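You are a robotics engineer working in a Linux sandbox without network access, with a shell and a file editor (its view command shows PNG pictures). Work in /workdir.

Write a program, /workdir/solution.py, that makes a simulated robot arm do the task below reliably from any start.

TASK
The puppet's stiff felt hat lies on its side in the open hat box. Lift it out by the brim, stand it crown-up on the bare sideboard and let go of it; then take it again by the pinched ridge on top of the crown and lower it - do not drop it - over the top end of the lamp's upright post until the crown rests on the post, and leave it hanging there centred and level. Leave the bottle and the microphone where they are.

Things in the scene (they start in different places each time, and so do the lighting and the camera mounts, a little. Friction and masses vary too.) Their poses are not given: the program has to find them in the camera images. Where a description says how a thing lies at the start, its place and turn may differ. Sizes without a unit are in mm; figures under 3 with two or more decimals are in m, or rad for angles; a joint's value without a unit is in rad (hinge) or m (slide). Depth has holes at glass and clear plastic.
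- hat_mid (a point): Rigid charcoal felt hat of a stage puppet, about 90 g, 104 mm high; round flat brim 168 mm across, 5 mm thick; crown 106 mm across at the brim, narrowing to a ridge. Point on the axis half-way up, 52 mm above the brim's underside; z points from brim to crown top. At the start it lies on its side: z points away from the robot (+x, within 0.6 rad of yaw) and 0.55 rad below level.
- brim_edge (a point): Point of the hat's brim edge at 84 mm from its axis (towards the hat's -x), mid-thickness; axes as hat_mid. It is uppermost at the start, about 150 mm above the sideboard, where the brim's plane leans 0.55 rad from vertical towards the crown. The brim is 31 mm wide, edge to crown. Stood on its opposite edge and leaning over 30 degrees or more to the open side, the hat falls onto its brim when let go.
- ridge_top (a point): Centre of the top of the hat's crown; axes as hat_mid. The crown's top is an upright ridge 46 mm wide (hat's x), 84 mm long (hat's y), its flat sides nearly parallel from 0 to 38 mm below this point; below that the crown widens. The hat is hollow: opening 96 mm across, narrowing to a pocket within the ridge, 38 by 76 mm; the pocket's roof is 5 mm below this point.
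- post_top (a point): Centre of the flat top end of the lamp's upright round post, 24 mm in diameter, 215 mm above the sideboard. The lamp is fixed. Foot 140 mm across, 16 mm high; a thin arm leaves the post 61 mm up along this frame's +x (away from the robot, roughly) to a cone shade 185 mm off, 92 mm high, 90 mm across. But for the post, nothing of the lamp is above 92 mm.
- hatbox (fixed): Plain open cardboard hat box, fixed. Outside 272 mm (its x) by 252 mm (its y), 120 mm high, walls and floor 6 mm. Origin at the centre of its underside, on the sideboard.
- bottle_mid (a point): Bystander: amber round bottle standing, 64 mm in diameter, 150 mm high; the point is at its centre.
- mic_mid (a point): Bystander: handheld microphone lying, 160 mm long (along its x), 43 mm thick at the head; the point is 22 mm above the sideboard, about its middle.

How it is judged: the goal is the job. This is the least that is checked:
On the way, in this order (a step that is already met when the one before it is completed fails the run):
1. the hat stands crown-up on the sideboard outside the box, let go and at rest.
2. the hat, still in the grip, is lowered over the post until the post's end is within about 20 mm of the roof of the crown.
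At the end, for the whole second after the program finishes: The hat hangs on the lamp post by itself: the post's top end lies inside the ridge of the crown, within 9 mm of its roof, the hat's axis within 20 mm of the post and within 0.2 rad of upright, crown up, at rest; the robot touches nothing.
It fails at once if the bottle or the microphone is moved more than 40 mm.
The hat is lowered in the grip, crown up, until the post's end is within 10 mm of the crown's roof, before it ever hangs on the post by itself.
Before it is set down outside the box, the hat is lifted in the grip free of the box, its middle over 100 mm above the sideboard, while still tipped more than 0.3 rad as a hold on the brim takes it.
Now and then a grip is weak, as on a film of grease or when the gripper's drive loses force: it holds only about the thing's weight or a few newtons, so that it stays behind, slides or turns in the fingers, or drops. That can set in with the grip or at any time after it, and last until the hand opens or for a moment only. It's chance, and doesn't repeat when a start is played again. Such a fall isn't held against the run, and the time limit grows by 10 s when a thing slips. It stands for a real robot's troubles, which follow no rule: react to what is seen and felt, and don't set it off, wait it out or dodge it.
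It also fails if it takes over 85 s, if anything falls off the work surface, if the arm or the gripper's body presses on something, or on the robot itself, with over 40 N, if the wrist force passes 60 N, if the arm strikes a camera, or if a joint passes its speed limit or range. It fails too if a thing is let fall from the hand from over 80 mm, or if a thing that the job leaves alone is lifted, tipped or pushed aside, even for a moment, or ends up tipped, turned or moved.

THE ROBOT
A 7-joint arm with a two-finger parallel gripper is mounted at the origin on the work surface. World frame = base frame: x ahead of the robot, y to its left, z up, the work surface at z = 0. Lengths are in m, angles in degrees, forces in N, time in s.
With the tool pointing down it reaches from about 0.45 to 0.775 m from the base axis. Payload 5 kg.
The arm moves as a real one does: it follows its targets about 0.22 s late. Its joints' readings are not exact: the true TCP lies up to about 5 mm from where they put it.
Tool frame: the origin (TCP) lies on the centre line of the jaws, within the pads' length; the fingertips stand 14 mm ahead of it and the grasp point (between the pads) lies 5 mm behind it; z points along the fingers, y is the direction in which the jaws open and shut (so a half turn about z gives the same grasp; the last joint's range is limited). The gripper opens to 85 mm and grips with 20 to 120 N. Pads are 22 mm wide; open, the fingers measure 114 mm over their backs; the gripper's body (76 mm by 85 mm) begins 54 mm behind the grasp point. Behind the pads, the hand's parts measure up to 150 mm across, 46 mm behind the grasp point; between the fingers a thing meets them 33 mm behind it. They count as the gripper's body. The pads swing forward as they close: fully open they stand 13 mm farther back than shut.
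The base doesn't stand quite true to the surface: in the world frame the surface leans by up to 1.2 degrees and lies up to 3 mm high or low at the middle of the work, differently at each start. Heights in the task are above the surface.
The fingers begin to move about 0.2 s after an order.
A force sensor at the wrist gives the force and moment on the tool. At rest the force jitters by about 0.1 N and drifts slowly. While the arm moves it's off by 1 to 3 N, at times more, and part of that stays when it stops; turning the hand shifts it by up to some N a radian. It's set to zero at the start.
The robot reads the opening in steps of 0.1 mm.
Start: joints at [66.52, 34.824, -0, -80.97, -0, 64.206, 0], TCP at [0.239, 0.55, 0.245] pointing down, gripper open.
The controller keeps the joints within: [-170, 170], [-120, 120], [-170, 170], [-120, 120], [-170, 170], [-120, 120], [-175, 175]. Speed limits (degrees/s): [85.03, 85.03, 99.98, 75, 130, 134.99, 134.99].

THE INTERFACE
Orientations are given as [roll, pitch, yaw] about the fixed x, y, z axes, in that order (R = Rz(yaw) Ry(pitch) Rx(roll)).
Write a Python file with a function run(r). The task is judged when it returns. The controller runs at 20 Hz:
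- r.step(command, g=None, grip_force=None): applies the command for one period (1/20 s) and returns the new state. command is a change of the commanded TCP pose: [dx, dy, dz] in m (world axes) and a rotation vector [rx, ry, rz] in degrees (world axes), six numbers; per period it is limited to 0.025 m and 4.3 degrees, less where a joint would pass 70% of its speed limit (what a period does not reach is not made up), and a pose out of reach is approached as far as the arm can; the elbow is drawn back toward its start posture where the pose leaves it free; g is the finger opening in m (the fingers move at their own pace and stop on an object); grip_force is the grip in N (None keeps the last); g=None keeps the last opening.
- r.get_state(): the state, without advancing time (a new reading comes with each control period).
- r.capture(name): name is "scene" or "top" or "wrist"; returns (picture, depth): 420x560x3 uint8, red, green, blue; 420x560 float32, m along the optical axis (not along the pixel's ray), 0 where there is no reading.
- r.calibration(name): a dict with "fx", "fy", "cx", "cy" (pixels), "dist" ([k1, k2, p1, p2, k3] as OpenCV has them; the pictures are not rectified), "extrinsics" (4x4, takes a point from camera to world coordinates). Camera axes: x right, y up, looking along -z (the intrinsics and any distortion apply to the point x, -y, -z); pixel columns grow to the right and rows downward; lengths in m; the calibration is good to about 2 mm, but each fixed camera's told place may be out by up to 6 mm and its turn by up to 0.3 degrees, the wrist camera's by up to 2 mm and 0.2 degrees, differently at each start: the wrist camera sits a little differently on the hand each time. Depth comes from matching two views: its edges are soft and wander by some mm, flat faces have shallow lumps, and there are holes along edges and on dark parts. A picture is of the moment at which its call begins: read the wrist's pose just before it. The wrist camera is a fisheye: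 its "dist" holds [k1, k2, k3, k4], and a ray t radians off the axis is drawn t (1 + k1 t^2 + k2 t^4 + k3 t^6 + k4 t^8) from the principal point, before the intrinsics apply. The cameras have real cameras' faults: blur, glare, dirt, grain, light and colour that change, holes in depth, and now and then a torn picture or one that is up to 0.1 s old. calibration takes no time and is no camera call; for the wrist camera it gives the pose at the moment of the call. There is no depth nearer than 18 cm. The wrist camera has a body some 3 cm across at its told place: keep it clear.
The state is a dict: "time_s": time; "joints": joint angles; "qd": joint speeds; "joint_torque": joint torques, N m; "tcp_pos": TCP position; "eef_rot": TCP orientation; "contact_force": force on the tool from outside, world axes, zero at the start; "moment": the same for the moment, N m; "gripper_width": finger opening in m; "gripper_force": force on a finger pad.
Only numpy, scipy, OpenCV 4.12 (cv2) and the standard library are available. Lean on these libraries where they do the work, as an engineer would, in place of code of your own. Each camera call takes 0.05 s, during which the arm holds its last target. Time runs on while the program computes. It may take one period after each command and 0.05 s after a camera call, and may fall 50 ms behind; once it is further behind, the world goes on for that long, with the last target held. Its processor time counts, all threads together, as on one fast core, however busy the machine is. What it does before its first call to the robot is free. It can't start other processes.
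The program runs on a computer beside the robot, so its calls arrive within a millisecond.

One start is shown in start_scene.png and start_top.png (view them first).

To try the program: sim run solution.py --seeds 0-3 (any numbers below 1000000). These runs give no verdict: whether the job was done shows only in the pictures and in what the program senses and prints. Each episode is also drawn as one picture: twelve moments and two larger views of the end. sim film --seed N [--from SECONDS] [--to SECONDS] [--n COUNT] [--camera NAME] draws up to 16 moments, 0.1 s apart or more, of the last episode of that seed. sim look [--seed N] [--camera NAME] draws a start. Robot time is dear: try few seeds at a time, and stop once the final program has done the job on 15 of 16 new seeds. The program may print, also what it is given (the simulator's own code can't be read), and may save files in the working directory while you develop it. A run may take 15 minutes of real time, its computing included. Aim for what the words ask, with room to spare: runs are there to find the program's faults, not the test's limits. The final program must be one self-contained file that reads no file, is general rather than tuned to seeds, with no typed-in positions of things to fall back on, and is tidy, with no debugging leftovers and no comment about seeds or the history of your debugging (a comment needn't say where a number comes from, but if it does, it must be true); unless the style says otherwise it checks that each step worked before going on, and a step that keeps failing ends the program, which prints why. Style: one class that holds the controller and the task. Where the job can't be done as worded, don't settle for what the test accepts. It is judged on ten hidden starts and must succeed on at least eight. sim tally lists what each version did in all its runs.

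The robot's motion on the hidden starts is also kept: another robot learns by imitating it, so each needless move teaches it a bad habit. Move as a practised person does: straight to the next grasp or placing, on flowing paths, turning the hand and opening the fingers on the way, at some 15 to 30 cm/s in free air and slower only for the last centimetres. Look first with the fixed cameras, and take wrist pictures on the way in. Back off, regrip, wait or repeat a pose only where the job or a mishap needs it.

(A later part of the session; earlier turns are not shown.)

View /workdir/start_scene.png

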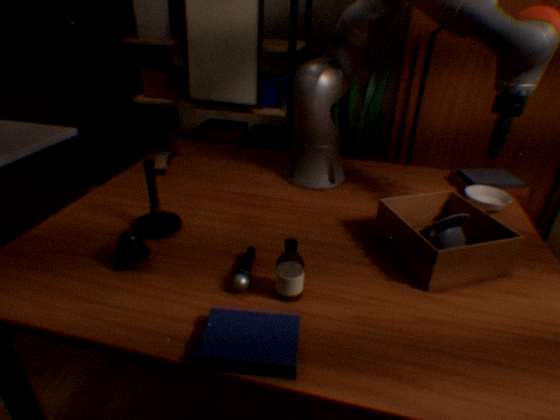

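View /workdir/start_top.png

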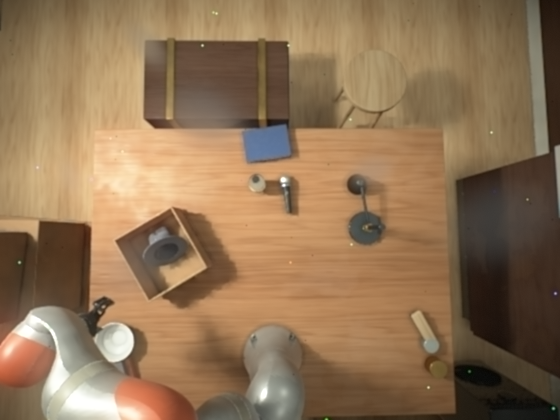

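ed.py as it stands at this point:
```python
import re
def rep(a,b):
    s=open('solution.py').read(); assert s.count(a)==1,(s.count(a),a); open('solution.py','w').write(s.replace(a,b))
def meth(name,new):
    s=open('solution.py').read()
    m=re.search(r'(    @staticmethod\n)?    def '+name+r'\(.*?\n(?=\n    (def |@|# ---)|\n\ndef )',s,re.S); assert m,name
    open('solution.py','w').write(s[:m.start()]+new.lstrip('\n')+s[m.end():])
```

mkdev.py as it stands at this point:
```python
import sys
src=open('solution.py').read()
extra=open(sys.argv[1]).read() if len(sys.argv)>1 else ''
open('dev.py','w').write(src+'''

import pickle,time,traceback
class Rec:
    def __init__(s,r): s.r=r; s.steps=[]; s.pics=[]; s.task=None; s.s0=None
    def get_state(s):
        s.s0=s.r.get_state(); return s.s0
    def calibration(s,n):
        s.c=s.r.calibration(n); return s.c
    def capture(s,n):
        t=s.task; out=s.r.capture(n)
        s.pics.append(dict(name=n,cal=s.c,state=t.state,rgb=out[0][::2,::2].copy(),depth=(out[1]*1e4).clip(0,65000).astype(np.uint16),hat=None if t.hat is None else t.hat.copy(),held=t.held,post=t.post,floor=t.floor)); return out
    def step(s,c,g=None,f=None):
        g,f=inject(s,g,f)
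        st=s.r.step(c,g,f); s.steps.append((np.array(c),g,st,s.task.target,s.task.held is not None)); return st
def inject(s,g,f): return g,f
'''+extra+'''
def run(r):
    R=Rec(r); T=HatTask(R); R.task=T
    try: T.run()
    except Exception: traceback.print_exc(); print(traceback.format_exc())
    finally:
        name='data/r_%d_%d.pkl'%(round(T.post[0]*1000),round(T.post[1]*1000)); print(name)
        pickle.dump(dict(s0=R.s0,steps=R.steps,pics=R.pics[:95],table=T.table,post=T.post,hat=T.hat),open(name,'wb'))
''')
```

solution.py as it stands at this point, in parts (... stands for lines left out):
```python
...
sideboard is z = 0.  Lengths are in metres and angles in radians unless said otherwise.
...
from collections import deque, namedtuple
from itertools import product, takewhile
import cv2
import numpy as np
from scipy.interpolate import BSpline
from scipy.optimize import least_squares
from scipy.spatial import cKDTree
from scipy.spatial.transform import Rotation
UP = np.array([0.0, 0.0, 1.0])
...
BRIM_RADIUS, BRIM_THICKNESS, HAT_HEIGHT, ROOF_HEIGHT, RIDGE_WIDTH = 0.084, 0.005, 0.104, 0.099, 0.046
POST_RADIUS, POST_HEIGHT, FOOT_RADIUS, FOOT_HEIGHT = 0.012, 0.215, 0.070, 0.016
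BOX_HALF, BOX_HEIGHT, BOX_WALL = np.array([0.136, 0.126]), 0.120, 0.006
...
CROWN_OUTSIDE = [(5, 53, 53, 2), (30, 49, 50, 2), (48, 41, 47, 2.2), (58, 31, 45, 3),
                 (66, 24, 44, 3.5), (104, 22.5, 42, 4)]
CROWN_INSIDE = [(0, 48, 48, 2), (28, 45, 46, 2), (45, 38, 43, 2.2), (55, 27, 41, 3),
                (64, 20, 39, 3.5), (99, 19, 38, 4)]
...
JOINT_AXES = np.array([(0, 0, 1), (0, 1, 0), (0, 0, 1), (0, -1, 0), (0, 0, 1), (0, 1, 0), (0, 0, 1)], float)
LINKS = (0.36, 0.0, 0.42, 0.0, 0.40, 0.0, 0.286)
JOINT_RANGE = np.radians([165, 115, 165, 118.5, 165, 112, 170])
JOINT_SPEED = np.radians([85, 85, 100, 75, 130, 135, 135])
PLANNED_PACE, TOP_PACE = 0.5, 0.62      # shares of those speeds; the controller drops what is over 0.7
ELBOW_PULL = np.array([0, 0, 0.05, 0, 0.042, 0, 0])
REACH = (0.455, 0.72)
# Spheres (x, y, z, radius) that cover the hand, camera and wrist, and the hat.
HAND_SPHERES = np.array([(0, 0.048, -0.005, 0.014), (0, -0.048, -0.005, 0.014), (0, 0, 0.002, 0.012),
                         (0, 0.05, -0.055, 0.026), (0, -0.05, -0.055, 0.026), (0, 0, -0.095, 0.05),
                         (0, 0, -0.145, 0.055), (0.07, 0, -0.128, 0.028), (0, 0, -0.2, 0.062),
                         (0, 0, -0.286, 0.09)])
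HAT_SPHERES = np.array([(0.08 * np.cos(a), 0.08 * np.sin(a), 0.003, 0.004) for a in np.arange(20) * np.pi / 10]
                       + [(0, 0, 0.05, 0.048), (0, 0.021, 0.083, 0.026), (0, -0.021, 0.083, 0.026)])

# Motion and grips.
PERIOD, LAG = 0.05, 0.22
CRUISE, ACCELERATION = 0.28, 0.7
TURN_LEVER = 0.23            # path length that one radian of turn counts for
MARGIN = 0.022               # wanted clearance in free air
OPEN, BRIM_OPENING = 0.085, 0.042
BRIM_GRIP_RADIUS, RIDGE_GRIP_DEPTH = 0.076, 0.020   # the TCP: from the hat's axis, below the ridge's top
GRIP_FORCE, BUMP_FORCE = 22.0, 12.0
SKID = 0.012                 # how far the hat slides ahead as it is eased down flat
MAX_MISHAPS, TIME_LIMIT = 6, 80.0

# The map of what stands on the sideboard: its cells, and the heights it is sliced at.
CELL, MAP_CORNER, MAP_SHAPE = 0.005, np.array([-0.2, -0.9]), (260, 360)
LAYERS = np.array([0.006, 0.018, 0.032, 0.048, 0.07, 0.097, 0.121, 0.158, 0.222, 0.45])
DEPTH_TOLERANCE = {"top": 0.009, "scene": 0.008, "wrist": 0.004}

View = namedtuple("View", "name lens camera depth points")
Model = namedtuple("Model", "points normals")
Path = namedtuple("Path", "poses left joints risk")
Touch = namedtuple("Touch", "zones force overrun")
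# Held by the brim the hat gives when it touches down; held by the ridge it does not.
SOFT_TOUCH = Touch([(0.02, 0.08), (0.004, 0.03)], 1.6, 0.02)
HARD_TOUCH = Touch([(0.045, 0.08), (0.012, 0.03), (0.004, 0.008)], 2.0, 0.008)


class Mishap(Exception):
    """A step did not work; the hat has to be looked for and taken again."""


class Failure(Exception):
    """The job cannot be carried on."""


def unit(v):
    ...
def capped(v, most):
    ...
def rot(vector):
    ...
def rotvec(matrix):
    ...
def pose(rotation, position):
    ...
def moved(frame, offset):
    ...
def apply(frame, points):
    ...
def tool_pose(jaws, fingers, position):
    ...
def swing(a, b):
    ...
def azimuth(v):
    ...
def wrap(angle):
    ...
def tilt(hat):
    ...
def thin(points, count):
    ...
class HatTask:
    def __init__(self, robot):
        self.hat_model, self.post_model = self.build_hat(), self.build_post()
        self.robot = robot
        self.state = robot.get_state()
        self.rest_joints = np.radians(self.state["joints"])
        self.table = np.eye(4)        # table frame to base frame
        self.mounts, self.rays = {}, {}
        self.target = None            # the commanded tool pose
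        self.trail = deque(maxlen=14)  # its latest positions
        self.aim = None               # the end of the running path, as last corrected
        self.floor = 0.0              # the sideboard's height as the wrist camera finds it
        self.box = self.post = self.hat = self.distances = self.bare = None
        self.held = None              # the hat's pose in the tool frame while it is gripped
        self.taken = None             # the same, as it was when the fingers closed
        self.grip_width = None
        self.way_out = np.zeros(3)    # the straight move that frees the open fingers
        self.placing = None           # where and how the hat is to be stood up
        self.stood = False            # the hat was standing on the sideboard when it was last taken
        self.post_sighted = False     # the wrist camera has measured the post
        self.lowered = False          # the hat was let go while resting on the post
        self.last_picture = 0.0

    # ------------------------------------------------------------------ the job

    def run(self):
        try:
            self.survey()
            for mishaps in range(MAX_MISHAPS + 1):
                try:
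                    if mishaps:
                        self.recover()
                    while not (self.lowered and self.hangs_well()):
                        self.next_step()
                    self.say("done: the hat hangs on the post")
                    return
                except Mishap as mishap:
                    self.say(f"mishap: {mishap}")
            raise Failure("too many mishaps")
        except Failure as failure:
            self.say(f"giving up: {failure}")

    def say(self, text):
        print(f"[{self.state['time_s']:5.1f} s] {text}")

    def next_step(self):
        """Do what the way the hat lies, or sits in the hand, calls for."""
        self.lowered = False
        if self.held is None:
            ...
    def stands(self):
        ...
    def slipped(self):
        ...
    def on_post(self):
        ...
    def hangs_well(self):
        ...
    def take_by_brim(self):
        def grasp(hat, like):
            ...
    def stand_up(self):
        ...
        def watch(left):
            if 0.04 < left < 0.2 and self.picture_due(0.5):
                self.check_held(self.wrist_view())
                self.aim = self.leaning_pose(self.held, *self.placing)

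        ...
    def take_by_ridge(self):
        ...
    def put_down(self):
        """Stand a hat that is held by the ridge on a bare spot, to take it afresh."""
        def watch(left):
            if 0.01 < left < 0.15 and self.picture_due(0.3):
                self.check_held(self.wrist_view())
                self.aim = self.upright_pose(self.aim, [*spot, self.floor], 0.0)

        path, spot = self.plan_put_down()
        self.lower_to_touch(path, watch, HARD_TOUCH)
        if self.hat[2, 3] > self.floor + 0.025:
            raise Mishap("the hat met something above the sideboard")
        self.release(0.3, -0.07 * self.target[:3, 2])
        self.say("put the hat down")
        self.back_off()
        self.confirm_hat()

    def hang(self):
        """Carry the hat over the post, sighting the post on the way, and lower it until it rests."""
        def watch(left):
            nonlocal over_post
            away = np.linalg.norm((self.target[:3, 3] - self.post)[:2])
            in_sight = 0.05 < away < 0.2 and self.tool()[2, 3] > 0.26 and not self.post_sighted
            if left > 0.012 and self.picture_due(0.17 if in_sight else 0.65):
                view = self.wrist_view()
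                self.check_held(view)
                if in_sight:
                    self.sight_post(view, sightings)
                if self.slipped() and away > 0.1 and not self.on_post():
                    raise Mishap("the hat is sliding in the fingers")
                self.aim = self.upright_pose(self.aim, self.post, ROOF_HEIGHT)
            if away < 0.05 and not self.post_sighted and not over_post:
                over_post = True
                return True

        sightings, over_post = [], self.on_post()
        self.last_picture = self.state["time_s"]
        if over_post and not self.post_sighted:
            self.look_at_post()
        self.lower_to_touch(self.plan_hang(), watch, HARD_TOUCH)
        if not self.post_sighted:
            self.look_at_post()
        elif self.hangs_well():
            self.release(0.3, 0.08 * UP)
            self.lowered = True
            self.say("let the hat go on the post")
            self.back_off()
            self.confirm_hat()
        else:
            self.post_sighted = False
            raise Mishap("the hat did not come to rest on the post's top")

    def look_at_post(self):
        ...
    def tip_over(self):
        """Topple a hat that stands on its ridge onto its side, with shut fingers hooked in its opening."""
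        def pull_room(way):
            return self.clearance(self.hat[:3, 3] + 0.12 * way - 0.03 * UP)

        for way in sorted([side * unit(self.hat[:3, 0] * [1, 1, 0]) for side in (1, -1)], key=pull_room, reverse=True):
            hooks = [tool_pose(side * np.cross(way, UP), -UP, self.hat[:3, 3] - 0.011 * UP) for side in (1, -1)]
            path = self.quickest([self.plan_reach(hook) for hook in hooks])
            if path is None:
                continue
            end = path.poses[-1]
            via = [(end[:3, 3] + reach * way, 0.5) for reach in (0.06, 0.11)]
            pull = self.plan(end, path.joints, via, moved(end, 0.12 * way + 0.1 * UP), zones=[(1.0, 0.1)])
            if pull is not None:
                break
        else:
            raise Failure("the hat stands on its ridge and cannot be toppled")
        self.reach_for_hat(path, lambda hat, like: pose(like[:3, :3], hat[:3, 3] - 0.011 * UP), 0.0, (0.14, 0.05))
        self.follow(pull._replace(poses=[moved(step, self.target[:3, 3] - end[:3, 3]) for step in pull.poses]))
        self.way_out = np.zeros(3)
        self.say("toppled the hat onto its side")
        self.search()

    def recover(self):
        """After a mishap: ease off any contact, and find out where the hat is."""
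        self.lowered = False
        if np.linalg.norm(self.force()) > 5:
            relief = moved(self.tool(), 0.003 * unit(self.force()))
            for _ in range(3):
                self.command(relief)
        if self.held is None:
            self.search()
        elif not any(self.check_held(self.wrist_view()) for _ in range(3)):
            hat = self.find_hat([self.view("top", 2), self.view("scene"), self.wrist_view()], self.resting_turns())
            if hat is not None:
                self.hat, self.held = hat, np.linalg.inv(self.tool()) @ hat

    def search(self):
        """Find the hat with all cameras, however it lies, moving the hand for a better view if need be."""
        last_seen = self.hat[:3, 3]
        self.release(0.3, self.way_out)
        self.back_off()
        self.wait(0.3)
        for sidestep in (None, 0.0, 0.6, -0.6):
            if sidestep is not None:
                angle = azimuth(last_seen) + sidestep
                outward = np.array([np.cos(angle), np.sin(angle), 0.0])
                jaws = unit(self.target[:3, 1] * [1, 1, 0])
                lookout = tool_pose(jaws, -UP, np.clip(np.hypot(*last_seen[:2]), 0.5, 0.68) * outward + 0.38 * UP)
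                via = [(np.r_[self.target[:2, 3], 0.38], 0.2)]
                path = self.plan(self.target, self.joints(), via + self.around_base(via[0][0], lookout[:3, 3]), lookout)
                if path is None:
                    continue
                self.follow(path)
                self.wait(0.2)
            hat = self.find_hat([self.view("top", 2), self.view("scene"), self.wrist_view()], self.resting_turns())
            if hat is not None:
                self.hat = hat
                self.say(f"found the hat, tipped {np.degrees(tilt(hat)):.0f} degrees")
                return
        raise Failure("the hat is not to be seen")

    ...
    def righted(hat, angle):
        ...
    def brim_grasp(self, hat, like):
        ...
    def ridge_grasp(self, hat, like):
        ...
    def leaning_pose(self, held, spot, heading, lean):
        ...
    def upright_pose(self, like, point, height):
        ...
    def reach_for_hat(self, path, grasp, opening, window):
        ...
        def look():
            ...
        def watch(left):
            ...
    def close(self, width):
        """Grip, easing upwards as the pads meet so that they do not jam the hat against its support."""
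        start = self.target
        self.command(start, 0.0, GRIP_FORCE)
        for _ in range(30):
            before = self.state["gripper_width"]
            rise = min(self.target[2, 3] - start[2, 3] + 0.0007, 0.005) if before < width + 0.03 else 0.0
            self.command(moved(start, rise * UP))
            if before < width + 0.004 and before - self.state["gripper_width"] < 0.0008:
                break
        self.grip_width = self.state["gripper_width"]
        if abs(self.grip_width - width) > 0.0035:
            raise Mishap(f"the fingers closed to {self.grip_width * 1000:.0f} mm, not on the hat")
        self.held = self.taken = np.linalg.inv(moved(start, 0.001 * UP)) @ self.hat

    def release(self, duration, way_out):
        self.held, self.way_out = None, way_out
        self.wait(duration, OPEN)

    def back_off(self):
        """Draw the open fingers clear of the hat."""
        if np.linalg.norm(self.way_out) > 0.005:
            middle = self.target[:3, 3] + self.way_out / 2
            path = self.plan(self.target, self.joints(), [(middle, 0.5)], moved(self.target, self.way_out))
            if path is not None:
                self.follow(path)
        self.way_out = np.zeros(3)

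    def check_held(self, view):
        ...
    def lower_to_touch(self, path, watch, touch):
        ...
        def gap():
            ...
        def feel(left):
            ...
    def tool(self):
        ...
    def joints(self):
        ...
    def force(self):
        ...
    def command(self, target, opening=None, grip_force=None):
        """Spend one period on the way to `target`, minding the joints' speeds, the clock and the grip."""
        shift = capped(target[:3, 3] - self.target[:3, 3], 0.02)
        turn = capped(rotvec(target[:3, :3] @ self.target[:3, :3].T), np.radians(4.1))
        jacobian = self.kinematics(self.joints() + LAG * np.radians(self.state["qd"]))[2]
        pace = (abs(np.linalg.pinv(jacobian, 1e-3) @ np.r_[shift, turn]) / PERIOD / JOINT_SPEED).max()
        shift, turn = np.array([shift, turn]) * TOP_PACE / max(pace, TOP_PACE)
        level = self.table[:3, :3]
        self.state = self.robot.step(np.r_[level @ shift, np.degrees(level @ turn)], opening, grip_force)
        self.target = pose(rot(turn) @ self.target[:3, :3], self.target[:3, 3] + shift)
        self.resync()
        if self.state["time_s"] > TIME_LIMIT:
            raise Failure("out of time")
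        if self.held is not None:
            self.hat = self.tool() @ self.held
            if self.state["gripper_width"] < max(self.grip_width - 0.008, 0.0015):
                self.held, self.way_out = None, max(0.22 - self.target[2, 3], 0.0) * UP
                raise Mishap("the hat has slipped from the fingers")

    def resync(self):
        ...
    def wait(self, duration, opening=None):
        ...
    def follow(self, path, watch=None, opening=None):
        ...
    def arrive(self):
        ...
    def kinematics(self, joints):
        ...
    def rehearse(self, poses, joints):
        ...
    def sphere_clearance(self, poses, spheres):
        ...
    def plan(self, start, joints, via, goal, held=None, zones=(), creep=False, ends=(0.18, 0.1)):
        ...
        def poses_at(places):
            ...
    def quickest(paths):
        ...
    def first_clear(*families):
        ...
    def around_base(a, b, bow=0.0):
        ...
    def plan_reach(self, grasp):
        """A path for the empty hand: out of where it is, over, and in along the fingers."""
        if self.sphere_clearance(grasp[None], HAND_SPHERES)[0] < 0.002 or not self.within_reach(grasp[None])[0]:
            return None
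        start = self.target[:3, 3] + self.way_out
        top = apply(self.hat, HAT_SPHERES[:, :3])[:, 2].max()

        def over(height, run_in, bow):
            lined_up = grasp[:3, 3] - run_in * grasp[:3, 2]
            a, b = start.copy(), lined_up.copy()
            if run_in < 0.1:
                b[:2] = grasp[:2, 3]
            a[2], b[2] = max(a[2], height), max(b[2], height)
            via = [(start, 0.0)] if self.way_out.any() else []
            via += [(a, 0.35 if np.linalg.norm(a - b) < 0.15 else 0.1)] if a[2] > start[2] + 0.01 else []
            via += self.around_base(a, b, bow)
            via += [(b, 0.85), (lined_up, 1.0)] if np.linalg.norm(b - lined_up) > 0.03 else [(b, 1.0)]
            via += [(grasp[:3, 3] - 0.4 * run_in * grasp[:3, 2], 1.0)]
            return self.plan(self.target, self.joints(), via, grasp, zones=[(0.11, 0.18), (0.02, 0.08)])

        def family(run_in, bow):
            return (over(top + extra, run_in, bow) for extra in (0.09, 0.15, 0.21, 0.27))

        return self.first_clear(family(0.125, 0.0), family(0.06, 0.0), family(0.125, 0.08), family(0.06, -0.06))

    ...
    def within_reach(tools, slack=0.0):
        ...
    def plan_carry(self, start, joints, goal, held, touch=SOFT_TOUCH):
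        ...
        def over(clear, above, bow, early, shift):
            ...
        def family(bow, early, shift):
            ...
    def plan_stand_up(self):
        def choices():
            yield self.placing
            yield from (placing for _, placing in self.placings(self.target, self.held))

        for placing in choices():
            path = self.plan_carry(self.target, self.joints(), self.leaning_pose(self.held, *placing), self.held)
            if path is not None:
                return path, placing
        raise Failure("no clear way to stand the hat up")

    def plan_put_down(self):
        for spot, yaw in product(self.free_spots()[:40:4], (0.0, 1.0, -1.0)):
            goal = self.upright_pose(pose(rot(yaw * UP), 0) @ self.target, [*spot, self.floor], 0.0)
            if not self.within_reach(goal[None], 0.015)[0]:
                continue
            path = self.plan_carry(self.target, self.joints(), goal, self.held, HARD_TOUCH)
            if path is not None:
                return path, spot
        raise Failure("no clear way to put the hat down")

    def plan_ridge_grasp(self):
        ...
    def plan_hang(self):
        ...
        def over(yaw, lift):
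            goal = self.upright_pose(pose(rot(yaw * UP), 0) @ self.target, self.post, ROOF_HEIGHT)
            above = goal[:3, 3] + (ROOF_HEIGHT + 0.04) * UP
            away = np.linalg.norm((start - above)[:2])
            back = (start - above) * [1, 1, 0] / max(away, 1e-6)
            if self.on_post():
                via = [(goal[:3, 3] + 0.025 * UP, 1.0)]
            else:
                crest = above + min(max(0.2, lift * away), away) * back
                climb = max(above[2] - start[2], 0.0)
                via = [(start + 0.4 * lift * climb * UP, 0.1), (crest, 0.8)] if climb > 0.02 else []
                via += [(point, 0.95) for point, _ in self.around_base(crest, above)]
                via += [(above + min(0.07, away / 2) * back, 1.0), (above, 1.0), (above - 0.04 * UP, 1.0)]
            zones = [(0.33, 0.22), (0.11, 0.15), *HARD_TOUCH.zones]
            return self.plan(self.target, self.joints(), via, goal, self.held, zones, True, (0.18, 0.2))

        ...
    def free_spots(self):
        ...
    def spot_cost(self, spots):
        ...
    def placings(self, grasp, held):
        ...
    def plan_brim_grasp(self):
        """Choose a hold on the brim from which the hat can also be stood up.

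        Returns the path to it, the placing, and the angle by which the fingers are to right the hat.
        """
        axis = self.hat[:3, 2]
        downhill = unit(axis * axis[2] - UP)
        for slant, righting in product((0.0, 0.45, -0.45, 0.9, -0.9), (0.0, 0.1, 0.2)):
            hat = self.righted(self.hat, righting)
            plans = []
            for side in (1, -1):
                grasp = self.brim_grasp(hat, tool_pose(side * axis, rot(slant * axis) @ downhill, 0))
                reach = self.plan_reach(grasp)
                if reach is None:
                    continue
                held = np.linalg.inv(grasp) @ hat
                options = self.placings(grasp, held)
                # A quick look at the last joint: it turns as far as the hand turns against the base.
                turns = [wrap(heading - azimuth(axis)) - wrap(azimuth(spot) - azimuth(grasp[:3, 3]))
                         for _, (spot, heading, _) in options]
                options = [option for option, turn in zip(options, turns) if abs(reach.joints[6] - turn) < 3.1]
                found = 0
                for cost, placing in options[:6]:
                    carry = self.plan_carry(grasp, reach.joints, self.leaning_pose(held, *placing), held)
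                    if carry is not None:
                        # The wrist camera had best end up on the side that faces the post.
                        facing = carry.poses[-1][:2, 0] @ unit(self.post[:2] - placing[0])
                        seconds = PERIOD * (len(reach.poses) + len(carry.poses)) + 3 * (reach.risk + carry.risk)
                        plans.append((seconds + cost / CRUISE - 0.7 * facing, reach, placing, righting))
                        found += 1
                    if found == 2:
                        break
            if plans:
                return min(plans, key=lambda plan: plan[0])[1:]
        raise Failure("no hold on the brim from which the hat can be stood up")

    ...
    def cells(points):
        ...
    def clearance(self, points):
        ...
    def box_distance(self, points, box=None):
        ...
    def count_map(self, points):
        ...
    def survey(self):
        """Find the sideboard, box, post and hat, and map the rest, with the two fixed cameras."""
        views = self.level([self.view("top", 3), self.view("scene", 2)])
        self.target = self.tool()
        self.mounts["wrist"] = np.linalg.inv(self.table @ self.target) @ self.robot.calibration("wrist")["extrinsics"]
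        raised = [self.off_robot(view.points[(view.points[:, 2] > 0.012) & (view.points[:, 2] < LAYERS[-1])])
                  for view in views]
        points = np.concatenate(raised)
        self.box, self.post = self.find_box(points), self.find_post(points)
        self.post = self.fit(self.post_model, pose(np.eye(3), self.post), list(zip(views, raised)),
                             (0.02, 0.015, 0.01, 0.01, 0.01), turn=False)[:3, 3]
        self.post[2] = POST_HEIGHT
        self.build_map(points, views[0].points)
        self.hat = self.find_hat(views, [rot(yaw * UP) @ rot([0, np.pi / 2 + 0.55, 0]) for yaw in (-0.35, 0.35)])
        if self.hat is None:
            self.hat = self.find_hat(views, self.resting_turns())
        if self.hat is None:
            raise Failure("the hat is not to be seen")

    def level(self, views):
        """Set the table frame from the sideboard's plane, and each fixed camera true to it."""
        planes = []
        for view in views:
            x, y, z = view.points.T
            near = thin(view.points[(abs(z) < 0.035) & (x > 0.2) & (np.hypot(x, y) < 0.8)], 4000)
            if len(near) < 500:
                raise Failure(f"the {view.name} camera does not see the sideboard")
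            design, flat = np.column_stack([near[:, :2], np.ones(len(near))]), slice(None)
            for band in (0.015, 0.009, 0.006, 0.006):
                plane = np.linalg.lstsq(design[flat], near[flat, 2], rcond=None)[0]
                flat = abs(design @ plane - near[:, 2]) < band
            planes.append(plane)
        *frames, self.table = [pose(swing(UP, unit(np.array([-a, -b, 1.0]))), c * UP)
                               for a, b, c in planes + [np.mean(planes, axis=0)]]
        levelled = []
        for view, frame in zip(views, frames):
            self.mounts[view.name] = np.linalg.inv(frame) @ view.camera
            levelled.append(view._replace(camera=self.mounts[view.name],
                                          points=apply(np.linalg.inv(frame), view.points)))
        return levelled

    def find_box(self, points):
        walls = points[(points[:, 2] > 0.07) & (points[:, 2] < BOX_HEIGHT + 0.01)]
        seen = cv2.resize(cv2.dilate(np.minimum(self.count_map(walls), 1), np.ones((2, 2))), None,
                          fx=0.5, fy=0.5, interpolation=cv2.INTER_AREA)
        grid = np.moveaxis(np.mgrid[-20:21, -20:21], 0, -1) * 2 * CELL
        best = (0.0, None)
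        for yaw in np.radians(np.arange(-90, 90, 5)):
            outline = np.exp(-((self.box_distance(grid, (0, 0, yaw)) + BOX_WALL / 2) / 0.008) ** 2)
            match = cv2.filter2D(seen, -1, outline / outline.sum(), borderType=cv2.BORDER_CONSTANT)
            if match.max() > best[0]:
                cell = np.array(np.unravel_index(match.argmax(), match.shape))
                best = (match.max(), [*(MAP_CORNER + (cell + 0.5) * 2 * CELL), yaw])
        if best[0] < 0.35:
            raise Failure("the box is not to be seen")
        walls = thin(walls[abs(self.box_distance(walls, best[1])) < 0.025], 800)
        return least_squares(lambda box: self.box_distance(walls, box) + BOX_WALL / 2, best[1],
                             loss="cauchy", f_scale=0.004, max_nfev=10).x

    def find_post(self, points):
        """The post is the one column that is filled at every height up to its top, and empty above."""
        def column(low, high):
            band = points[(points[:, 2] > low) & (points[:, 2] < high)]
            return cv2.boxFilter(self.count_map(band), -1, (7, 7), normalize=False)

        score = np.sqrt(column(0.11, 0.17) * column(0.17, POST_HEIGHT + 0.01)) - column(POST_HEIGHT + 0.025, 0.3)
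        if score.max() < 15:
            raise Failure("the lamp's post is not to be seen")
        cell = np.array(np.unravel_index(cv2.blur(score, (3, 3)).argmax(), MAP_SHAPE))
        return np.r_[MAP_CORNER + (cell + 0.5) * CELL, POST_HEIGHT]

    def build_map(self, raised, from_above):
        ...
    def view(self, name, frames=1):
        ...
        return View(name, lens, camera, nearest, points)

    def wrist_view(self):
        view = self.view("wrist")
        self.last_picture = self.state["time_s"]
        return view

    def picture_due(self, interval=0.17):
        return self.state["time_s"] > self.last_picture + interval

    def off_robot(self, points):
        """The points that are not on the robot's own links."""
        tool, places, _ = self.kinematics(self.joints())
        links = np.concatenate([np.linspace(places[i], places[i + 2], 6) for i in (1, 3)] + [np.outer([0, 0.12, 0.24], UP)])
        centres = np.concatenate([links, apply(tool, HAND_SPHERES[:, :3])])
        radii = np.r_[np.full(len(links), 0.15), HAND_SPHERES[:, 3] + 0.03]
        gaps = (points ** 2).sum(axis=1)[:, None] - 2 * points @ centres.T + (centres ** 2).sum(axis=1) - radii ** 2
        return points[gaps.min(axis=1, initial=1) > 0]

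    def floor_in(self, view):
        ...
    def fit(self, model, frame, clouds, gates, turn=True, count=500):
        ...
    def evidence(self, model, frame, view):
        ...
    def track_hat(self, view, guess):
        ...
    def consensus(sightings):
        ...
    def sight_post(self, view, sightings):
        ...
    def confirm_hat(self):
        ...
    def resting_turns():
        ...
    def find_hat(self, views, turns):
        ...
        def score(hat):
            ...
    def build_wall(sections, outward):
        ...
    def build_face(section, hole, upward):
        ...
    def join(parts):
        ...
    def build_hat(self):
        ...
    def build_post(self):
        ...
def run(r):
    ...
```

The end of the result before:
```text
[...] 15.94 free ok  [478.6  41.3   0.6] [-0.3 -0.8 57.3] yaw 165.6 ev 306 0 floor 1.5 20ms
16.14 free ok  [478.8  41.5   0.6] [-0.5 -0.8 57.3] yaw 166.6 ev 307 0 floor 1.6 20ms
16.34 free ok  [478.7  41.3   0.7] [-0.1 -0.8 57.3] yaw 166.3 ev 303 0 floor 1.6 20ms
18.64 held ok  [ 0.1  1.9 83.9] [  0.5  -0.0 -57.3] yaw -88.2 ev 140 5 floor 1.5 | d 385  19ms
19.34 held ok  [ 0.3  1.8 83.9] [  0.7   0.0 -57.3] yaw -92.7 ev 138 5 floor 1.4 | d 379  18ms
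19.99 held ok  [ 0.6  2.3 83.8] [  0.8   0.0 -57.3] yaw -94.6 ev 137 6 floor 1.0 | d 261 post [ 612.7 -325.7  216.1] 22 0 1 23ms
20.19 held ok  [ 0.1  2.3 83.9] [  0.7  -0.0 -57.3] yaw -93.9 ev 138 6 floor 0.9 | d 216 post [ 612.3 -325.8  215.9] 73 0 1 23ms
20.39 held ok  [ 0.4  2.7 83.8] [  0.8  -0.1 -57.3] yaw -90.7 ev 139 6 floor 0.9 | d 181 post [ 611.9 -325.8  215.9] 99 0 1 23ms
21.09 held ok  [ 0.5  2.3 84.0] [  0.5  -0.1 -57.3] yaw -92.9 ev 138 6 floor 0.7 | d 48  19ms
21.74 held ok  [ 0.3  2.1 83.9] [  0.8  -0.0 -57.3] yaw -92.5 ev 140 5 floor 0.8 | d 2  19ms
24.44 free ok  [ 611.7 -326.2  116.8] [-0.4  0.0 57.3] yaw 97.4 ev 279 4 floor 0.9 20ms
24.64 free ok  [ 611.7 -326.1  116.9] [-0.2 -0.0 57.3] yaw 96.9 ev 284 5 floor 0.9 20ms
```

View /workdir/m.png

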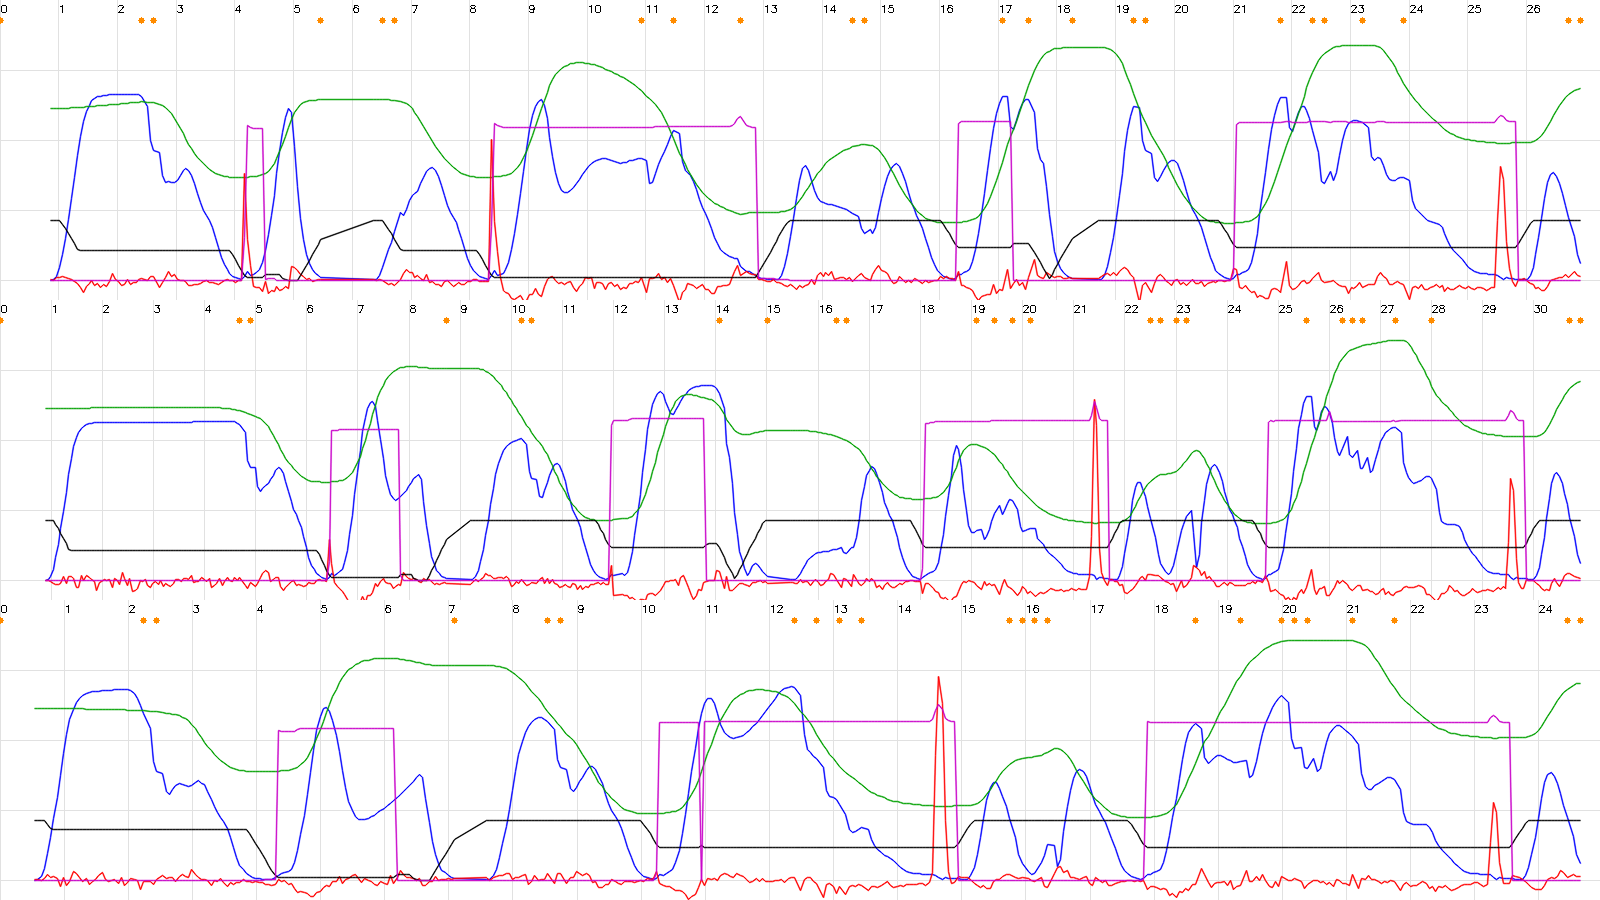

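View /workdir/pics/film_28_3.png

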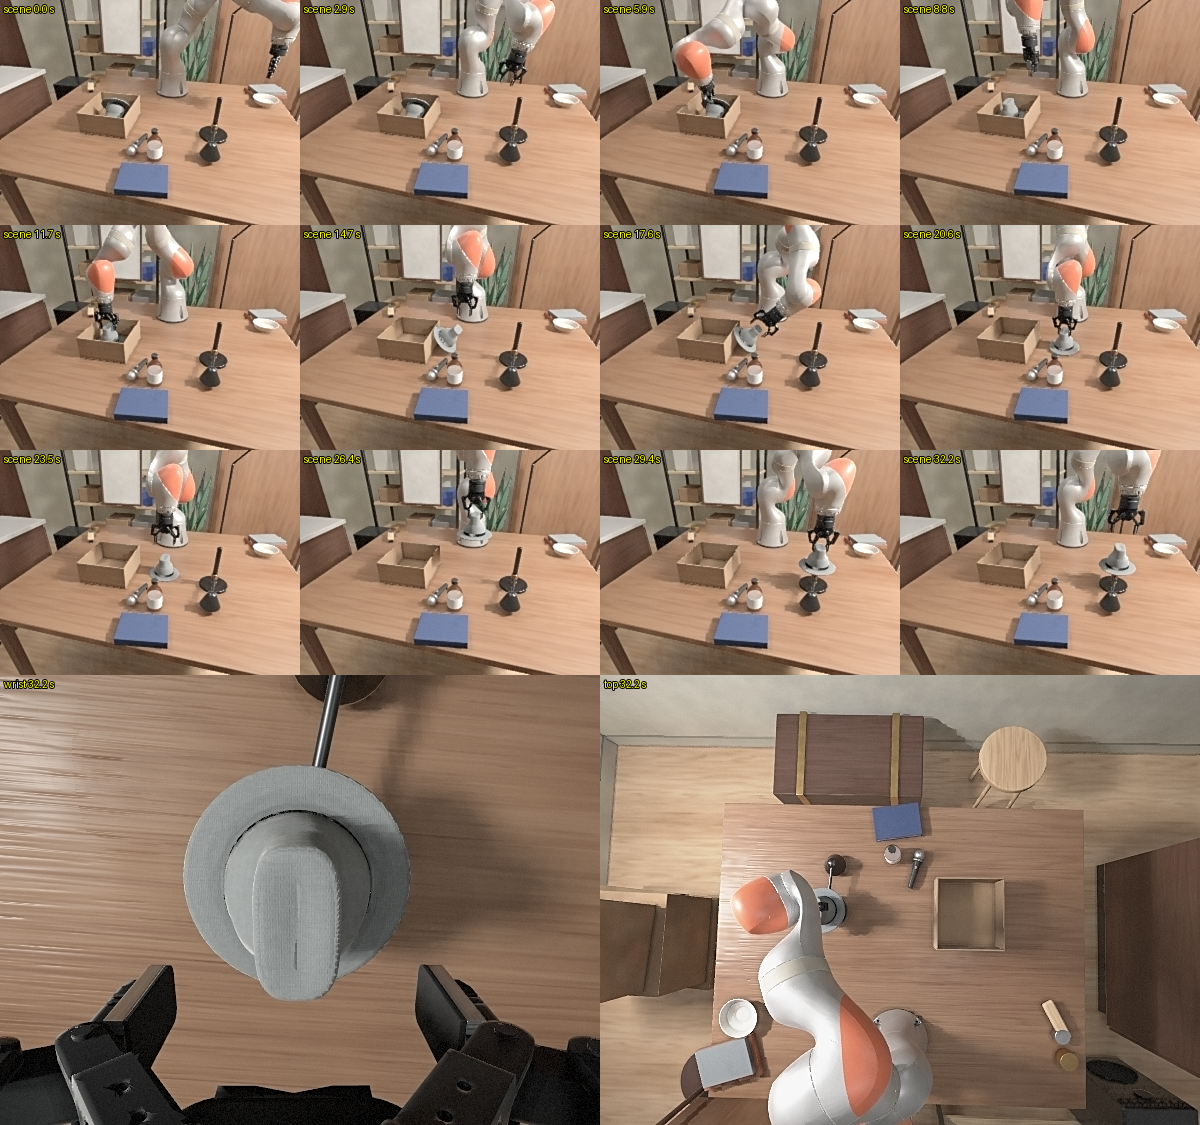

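```bash
cd /workdir; cat > e8.py <<'E'
from ed import *
rep("np.array([(0, 0.048, -0.005, 0.014), (0, -0.048, -0.005, 0.014), (0, 0, 0.002, 0.012),","np.array([(0, 0, 0.002, 0.012), (0, 0.048, -0.005, 0.014), (0, -0.048, -0.005, 0.014),")
rep("self.sphere_clearance(grasp[None], HAND_SPHERES)[0]","self.sphere_clearance(grasp[None], HAND_SPHERES[1:])[0]")
rep("MAX_MISHAPS, TIME_LIMIT = 6, 80.0","MAX_MISHAPS, TIME_LIMIT, TIME_PER_SLIP = 7, 84.0, 10.0")
rep("GRIP_FORCE, BUMP_FORCE = 22.0","GRIP_FORCE, BUMP_FORCE = 20.0")
rep("2.0, 0.008)","1.8, 0.008)")
rep("(0.004, 0.008)]","(0.004, 0.007)]")
rep("""        self.last_picture = 0.0
""","""        self.last_picture = self.state
        self.unseen = 0               # wrist pictures in a row that did not show the held hat
        self.deadline = TIME_LIMIT
""")
rep("> TIME_LIMIT:","> self.deadline:")
rep("""                self.held, self.way_out = None, max(0.22 - self.target[2, 3], 0.0) * UP
                raise Mishap("the hat has slipped from the fingers")
""","""                self.lose_hat()
                raise Mishap("the hat has slipped from the fingers")
""")
rep("""    def back_off(self):""","""    def lose_hat(self):
        self.held, self.way_out = None, max(0.22 - self.target[2, 3], 0.0) * UP
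        self.deadline += TIME_PER_SLIP

    def back_off(self):""")
meth('run','''
    def run(self):
        try:
            for _ in range(MAX_MISHAPS + 1):
                try:
                    if self.hat is None:
                        self.survey()
                    else:
                        self.recover()
                    while not (self.lowered and self.hangs_well()):
                        self.next_step()
                    self.say("done: the hat hangs on the post")
                    return
                except Mishap as mishap:
                    self.say(f"mishap: {mishap}")
            raise Failure("too many mishaps")
        except Failure as failure:
            self.say(f"giving up: {failure}")
''')
s=open('solution.py').read()
for t in ('"the hat stands on its ridge and','"no clear way','"no hold on','f"the {view.name}','"the box is not','"the lamp\'s post is'):
    assert 'Failure('+t in s,t
    s=s.replace('Failure('+t,'Mishap('+t)
s=s.replace('''        if self.hat is None:
            raise Failure("the hat is not''','''        if self.hat is None:
            raise Mishap("the hat is not''')
open('solution.py','w').write(s)
rep("""        views = self.level([""","""        self.table, self.mounts = np.eye(4), {}
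        views = self.level([""")
rep('''"""A step did not work; the hat has to be looked for and taken again."""''','''"""A step did not work: look again, and go on from how things then are."""''')
meth('recover','''
    def recover(self):
        """After a mishap: ease off any contact, and find out where the hat is."""
        self.lowered = False
        if np.linalg.norm(self.force()) > 5:
            relief = moved(self.tool(), 0.003 * unit(self.force()))
            for _ in range(3):
                self.command(relief)
        if self.held is not None and not self.measure_held(self.wrist_view()):
            self.wait(0.4)
            hat = self.look_around()
            if hat is not None:
                self.hat, self.held = hat, np.linalg.inv(self.tool()) @ hat
                if np.linalg.norm(apply(self.held, self.hat_model.points), axis=1).min() > 0.035:
                    self.lose_hat()
        if self.held is None:
            self.search()

    def look_around(self):
        return self.find_hat([self.view("top", 2), self.view("scene"), self.wrist_view()], self.resting_turns())
''')
rep("""            hat = self.find_hat([self.view("top", 2), self.view("scene"), self.wrist_view()], self.resting_turns())
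            if hat is not None:
                self.hat = hat
""","""            hat = self.look_around()
            if hat is not None:
                self.hat = hat
""")
meth('check_held','''
    def measure_held(self, view):
        """Measure how the hat sits in the fingers; false if the picture does not show it there."""
        tool = view.camera @ np.linalg.inv(self.mounts["wrist"])
        hat = self.track_hat(view, tool @ self.held)
        if hat is not None:
            self.hat, self.held = hat, np.linalg.inv(tool) @ hat
        return hat is not None

    def check_held(self, view):
        self.unseen = 0 if self.measure_held(view) else self.unseen + 1
        if self.unseen >= 3:
            self.unseen = 0
            raise Mishap("the hat is not where it was in the hand")
''')
rep("""        self.last_picture = self.state["time_s"]
        return view""","""        self.last_picture = self.state
        return view""")
meth('picture_due','''
    def picture_due(self, interval=0.17):
        """Whether it is time for a wrist picture: sooner if the grip has stirred or the hat was not seen."""
        stirred = abs(self.state["gripper_width"] - self.last_picture["gripper_width"]) > 0.00025
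        if self.held is not None and (stirred or self.unseen):
            interval = 0.12
        return self.state["time_s"] > self.last_picture["time_s"] + interval
''')
rep("""moved(start, 0.001 * UP)) @ self.hat
""","""moved(start, 0.001 * UP)) @ self.hat
        self.last_picture, self.unseen = self.state, 0
""")
rep("+ 0.0007, 0.005) if before < width + 0.03 else","+ 0.0008, 0.006) if before < width + 0.033 else")
meth('hang','''
    def hang(self):
        """Carry the hat over the post, sighting the post on the way, and lower it until it rests."""
        def watch(left):
            away = np.linalg.norm((self.target[:3, 3] - self.post)[:2])
            in_sight = 0.05 < away < 0.19 and self.tool()[2, 3] > 0.26 and not self.post_sighted
            if left > 0.005 and self.picture_due(0.17 if in_sight else 0.65 if left > 0.012 else 9):
                view = self.wrist_view()
                self.check_held(view)
                if in_sight:
                    self.sight_post(view, sightings)
                if self.slipped() and away > 0.1 and not self.on_post():
                    raise Mishap("the hat is sliding in the fingers")
                self.aim = self.upright_pose(self.aim, self.post, ROOF_HEIGHT)
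            return away < 0.05 and not self.post_sighted

        sightings = []
        if self.post_sighted or not self.on_post():
            self.lower_to_touch(self.plan_hang(), watch, HARD_TOUCH)
        if not self.post_sighted:
            self.look_at_post()
        elif self.hangs_well():
            self.release(0.3, 0.08 * UP)
            self.lowered = True
            self.say("let the hat go on the post")
            self.back_off()
            self.confirm_hat()
        else:
            self.post_sighted = False
            raise Mishap("the hat did not come to rest on the post's top")
''')
rep("""        self.say("put the hat down")
        self.back_off()
        self.confirm_hat()
""","""        self.say("put the hat down")
""")
rep("via = [(goal[:3, 3] + 0.025 * UP, 1.0)]","via = [(goal[:3, 3] + 0.04 * UP, 1.0)] * 2")
rep("if 0.04 < left < 0.2 and self.picture_due(0.5):","if left > 0.02 and self.picture_due(0.5 if left < 0.2 else 9):")
rep("if 0.01 < left < 0.15 and self.picture_due(0.3):","if left > 0.005 and self.picture_due(0.35 if 0.012 < left < 0.15 else 9):")
E
python3 e8.py; cat > inj2.py <<'E'
# development-only faults: a hat stood on its ridge, and a post missed on the way in
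_su=HatTask.stand_up
def _stand(s):
    if s.post[1]<-.3 or s.post[1]>0 or getattr(s,'flipped',0): return _su(s)
    s.flipped=1
    for sp in s.free_spots()[:60:3]:
        for h in np.radians([90,75,105,-90,-75,-105,60,120]):
            g=s.leaning_pose(s.held,sp,h,np.radians(-84)); P=apply(g@s.held,s.hat_model.points)
            g=moved(g,np.r_[sp-P[:,:2].mean(0),s.floor+.002-P[:,2].min()])
            if not s.within_reach(g[None])[0] or s.sphere_clearance(g[None],HAND_SPHERES)[0]<.02: continue
            p=s.plan_carry(s.target,s.joints(),g,s.held)
            if p:
                s.follow(p); s.wait(.4); s.release(.6,-.07*s.target[:3,2]+.01*UP); s.back_off(); s.way_out=.14*UP; raise Mishap('TEST stood on ridge')
    raise Failure('test impossible')
HatTask.stand_up=_stand
_sp=HatTask.sight_post; _lp=HatTask.look_at_post
def _sight(s,v,L):
    if s.post[1]<0 or getattr(s,'looked',0): _sp(s,v,L)
def _look(s): s.looked=1; s.say('TEST look_at_post'); _lp(s)
HatTask.sight_post=_sight; HatTask.look_at_post=_look
E
(cat dbg.py inj_base.py inj2.py; echo "PLAN={(539,-281):[],(512,284):[('ridge',10,.002,1)],(506,-373):[('ridge',50,.006,5)]}") > inj.py; python3 mkdev.py inj.py; sim run dev.py --seeds 2,3,4 | grep -v -E "printed"
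```

```text
seed 2: ran (85.35 s, 4.2 s of it while the program computed)
  peaks (forces smoothed over 0.04 s; joint_speed as a share of its limit): {'wrist_N': 7.07, 'joint_speed': 0.47}
       plan [ 0.451 -0.059] [-90.  52.] righting 0.0
    [  4.3 s] holding the brim
    [  9.6 s] mishap: TEST stood on ridge
       find (array([ 0.451, -0.024,  0.103]), array([-0., -0., -1.]), 'box 0.188')
    [ 11.2 s] found the hat, tipped 180 degrees
    [ 17.1 s] toppled the hat onto its side
       find (array([ 0.439, -0.094,  0.104]), array([ 0.01, -0.01, -1.  ]), 'box 0.259')
    [ 17.7 s] found the hat, tipped 180 degrees
    [ 21.9 s] toppled the hat onto its side
       find (array([ 0.432, -0.164,  0.104]), array([ 0.01, -0.01, -1.  ]), 'box 0.328')
    [ 22.5 s] found the hat, tipped 180 degrees
    [ 26.7 s] toppled the hat onto its side
       find (array([ 0.444, -0.098,  0.104]), array([ 0., -0., -1.]), 'box 0.262')
    [ 27.3 s] found the hat, tipped 180 degrees
    [ 31.3 s] toppled the hat onto its side
       find (array([ 0.432, -0.166,  0.104]), array([ 0., -0., -1.]), 'box 0.331')
    [ 31.9 s] found the hat, tipped 180 degrees
    [ 36.1 s] toppled the hat onto its side
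       find (array([ 0.417, -0.233,  0.105]), array([ 0.01, -0.  , -1.  ]), 'box 0.399')
    [ 36.7 s] found the hat, tipped 180 degrees
    [ 40.8 s] toppled the hat onto its side
       find (array([ 0.431, -0.168,  0.104]), array([ 0.,  0., -1.]), 'box 0.333')
    [ 41.4 s] found the hat, tipped 180 degrees
    [ 45.6 s] toppled the hat onto its side
       find (array([ 0.418, -0.236,  0.105]), array([ 0., -0., -1.]), 'box 0.402')
    [ 46.2 s] found the hat, tipped 180 degrees
    [ 50.4 s] toppled the hat onto its side
       find (array([ 0.411, -0.305,  0.105]), array([ 0., -0., -1.]), 'box 0.471')
    [ 51.0 s] found the hat, tipped 180 degrees
    [ 55.3 s] toppled the hat onto its side
       find (array([ 0.395, -0.373,  0.105]), array([-0.  , -0.01, -1.  ]), 'box 0.541')
    [ 55.9 s] found the hat, tipped 180 degrees
    [ 60.0 s] toppled the hat onto its side
       find (array([ 0.377, -0.439,  0.106]), array([ 0., -0., -1.]), 'box 0.609')
    [ 60.6 s] found the hat, tipped 180 degrees
    [ 64.8 s] toppled the hat onto its side
       find (array([ 0.365, -0.506,  0.106]), array([ 0., -0., -1.]), 'box 0.677')
    [ 65.4 s] found the hat, tipped 180 degrees
    [ 69.6 s] toppled the hat onto its side
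       find (array([ 0.347, -0.573,  0.106]), array([ 0.  , -0.01, -1.  ]), 'box 0.746')
    [ 70.2 s] found the hat, tipped 180 degrees
    [ 74.5 s] toppled the hat onto its side
       find (array([ 0.329, -0.639,  0.107]), array([ 0.  , -0.01, -1.  ]), 'box 0.814')
    [ 75.2 s] found the hat, tipped 180 degrees
    [ 79.4 s] toppled the hat onto its side
       find (array([ 0.347, -0.576,  0.106]), array([-0.  ,  0.01, -1.  ]), 'box 0.749')
    [ 80.0 s] found the hat, tipped 180 degrees
    [ 84.0 s] giving up: out of time
    data/r_534_-274.pkl
seed 3: ran (29.95 s, 0.65 s of it while the program computed)
  peaks (forces smoothed over 0.04 s; joint_speed as a share of its limit): {'wrist_N': 15.01, 'joint_speed': 0.5}
       plan [0.453 0.04 ] [90. 46.] righting 0.0
    [  6.6 s] holding the brim
    [ 11.3 s] let the hat go on the sideboard
    [ 14.3 s] holding the ridge
       INJECT ridge 10 at 14.80 [0.457 0.053 0.115]
    [ 15.2 s] mishap: the hat is sliding in the fingers
    [ 18.1 s] put the hat down
    [ 20.5 s] holding the ridge
    [ 22.6 s] TEST look_at_post
    [ 27.6 s] let the hat go on the post
       post in hat [ 0.2 -0.9 99.7] tilt 0.010
    [ 28.6 s] done: the hat hangs on the post
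    data/r_512_285.pkl
seed 4: ran (25.07 s, 0.62 s of it while the program computed)
  peaks (forces smoothed over 0.04 s; joint_speed as a share of its limit): {'wrist_N': 29.8, 'joint_speed': 0.58}
       plan [ 0.434 -0.137] [-90.  58.] righting 0.0
    [  4.4 s] holding the brim
    [  9.9 s] let the hat go on the sideboard
    [ 13.3 s] holding the ridge
       INJECT ridge 50 at 15.92 [ 0.505 -0.37   0.289]
    [ 16.6 s] mishap: the hat has slipped from the fingers
       find (array([ 0.505, -0.363,  0.115]), array([0.01, 0.  , 1.  ]), 'box 0.513')
    [ 17.4 s] found the hat, tipped 0 degrees
    [ 20.3 s] holding the ridge
    [ 22.7 s] let the hat go on the post
       post in hat [-0.3 -0.9 99.6] tilt 0.012
    [ 23.7 s] done: the hat hangs on the post
    data/r_506_-373.pkl
seed 2 drawn, picture: /workdir/pics/film_31_2.png
seed 3 drawn, picture: /workdir/pics/film_31_3.png
seed 4 drawn, picture: /workdir/pics/film_31_4.png
3 run
```

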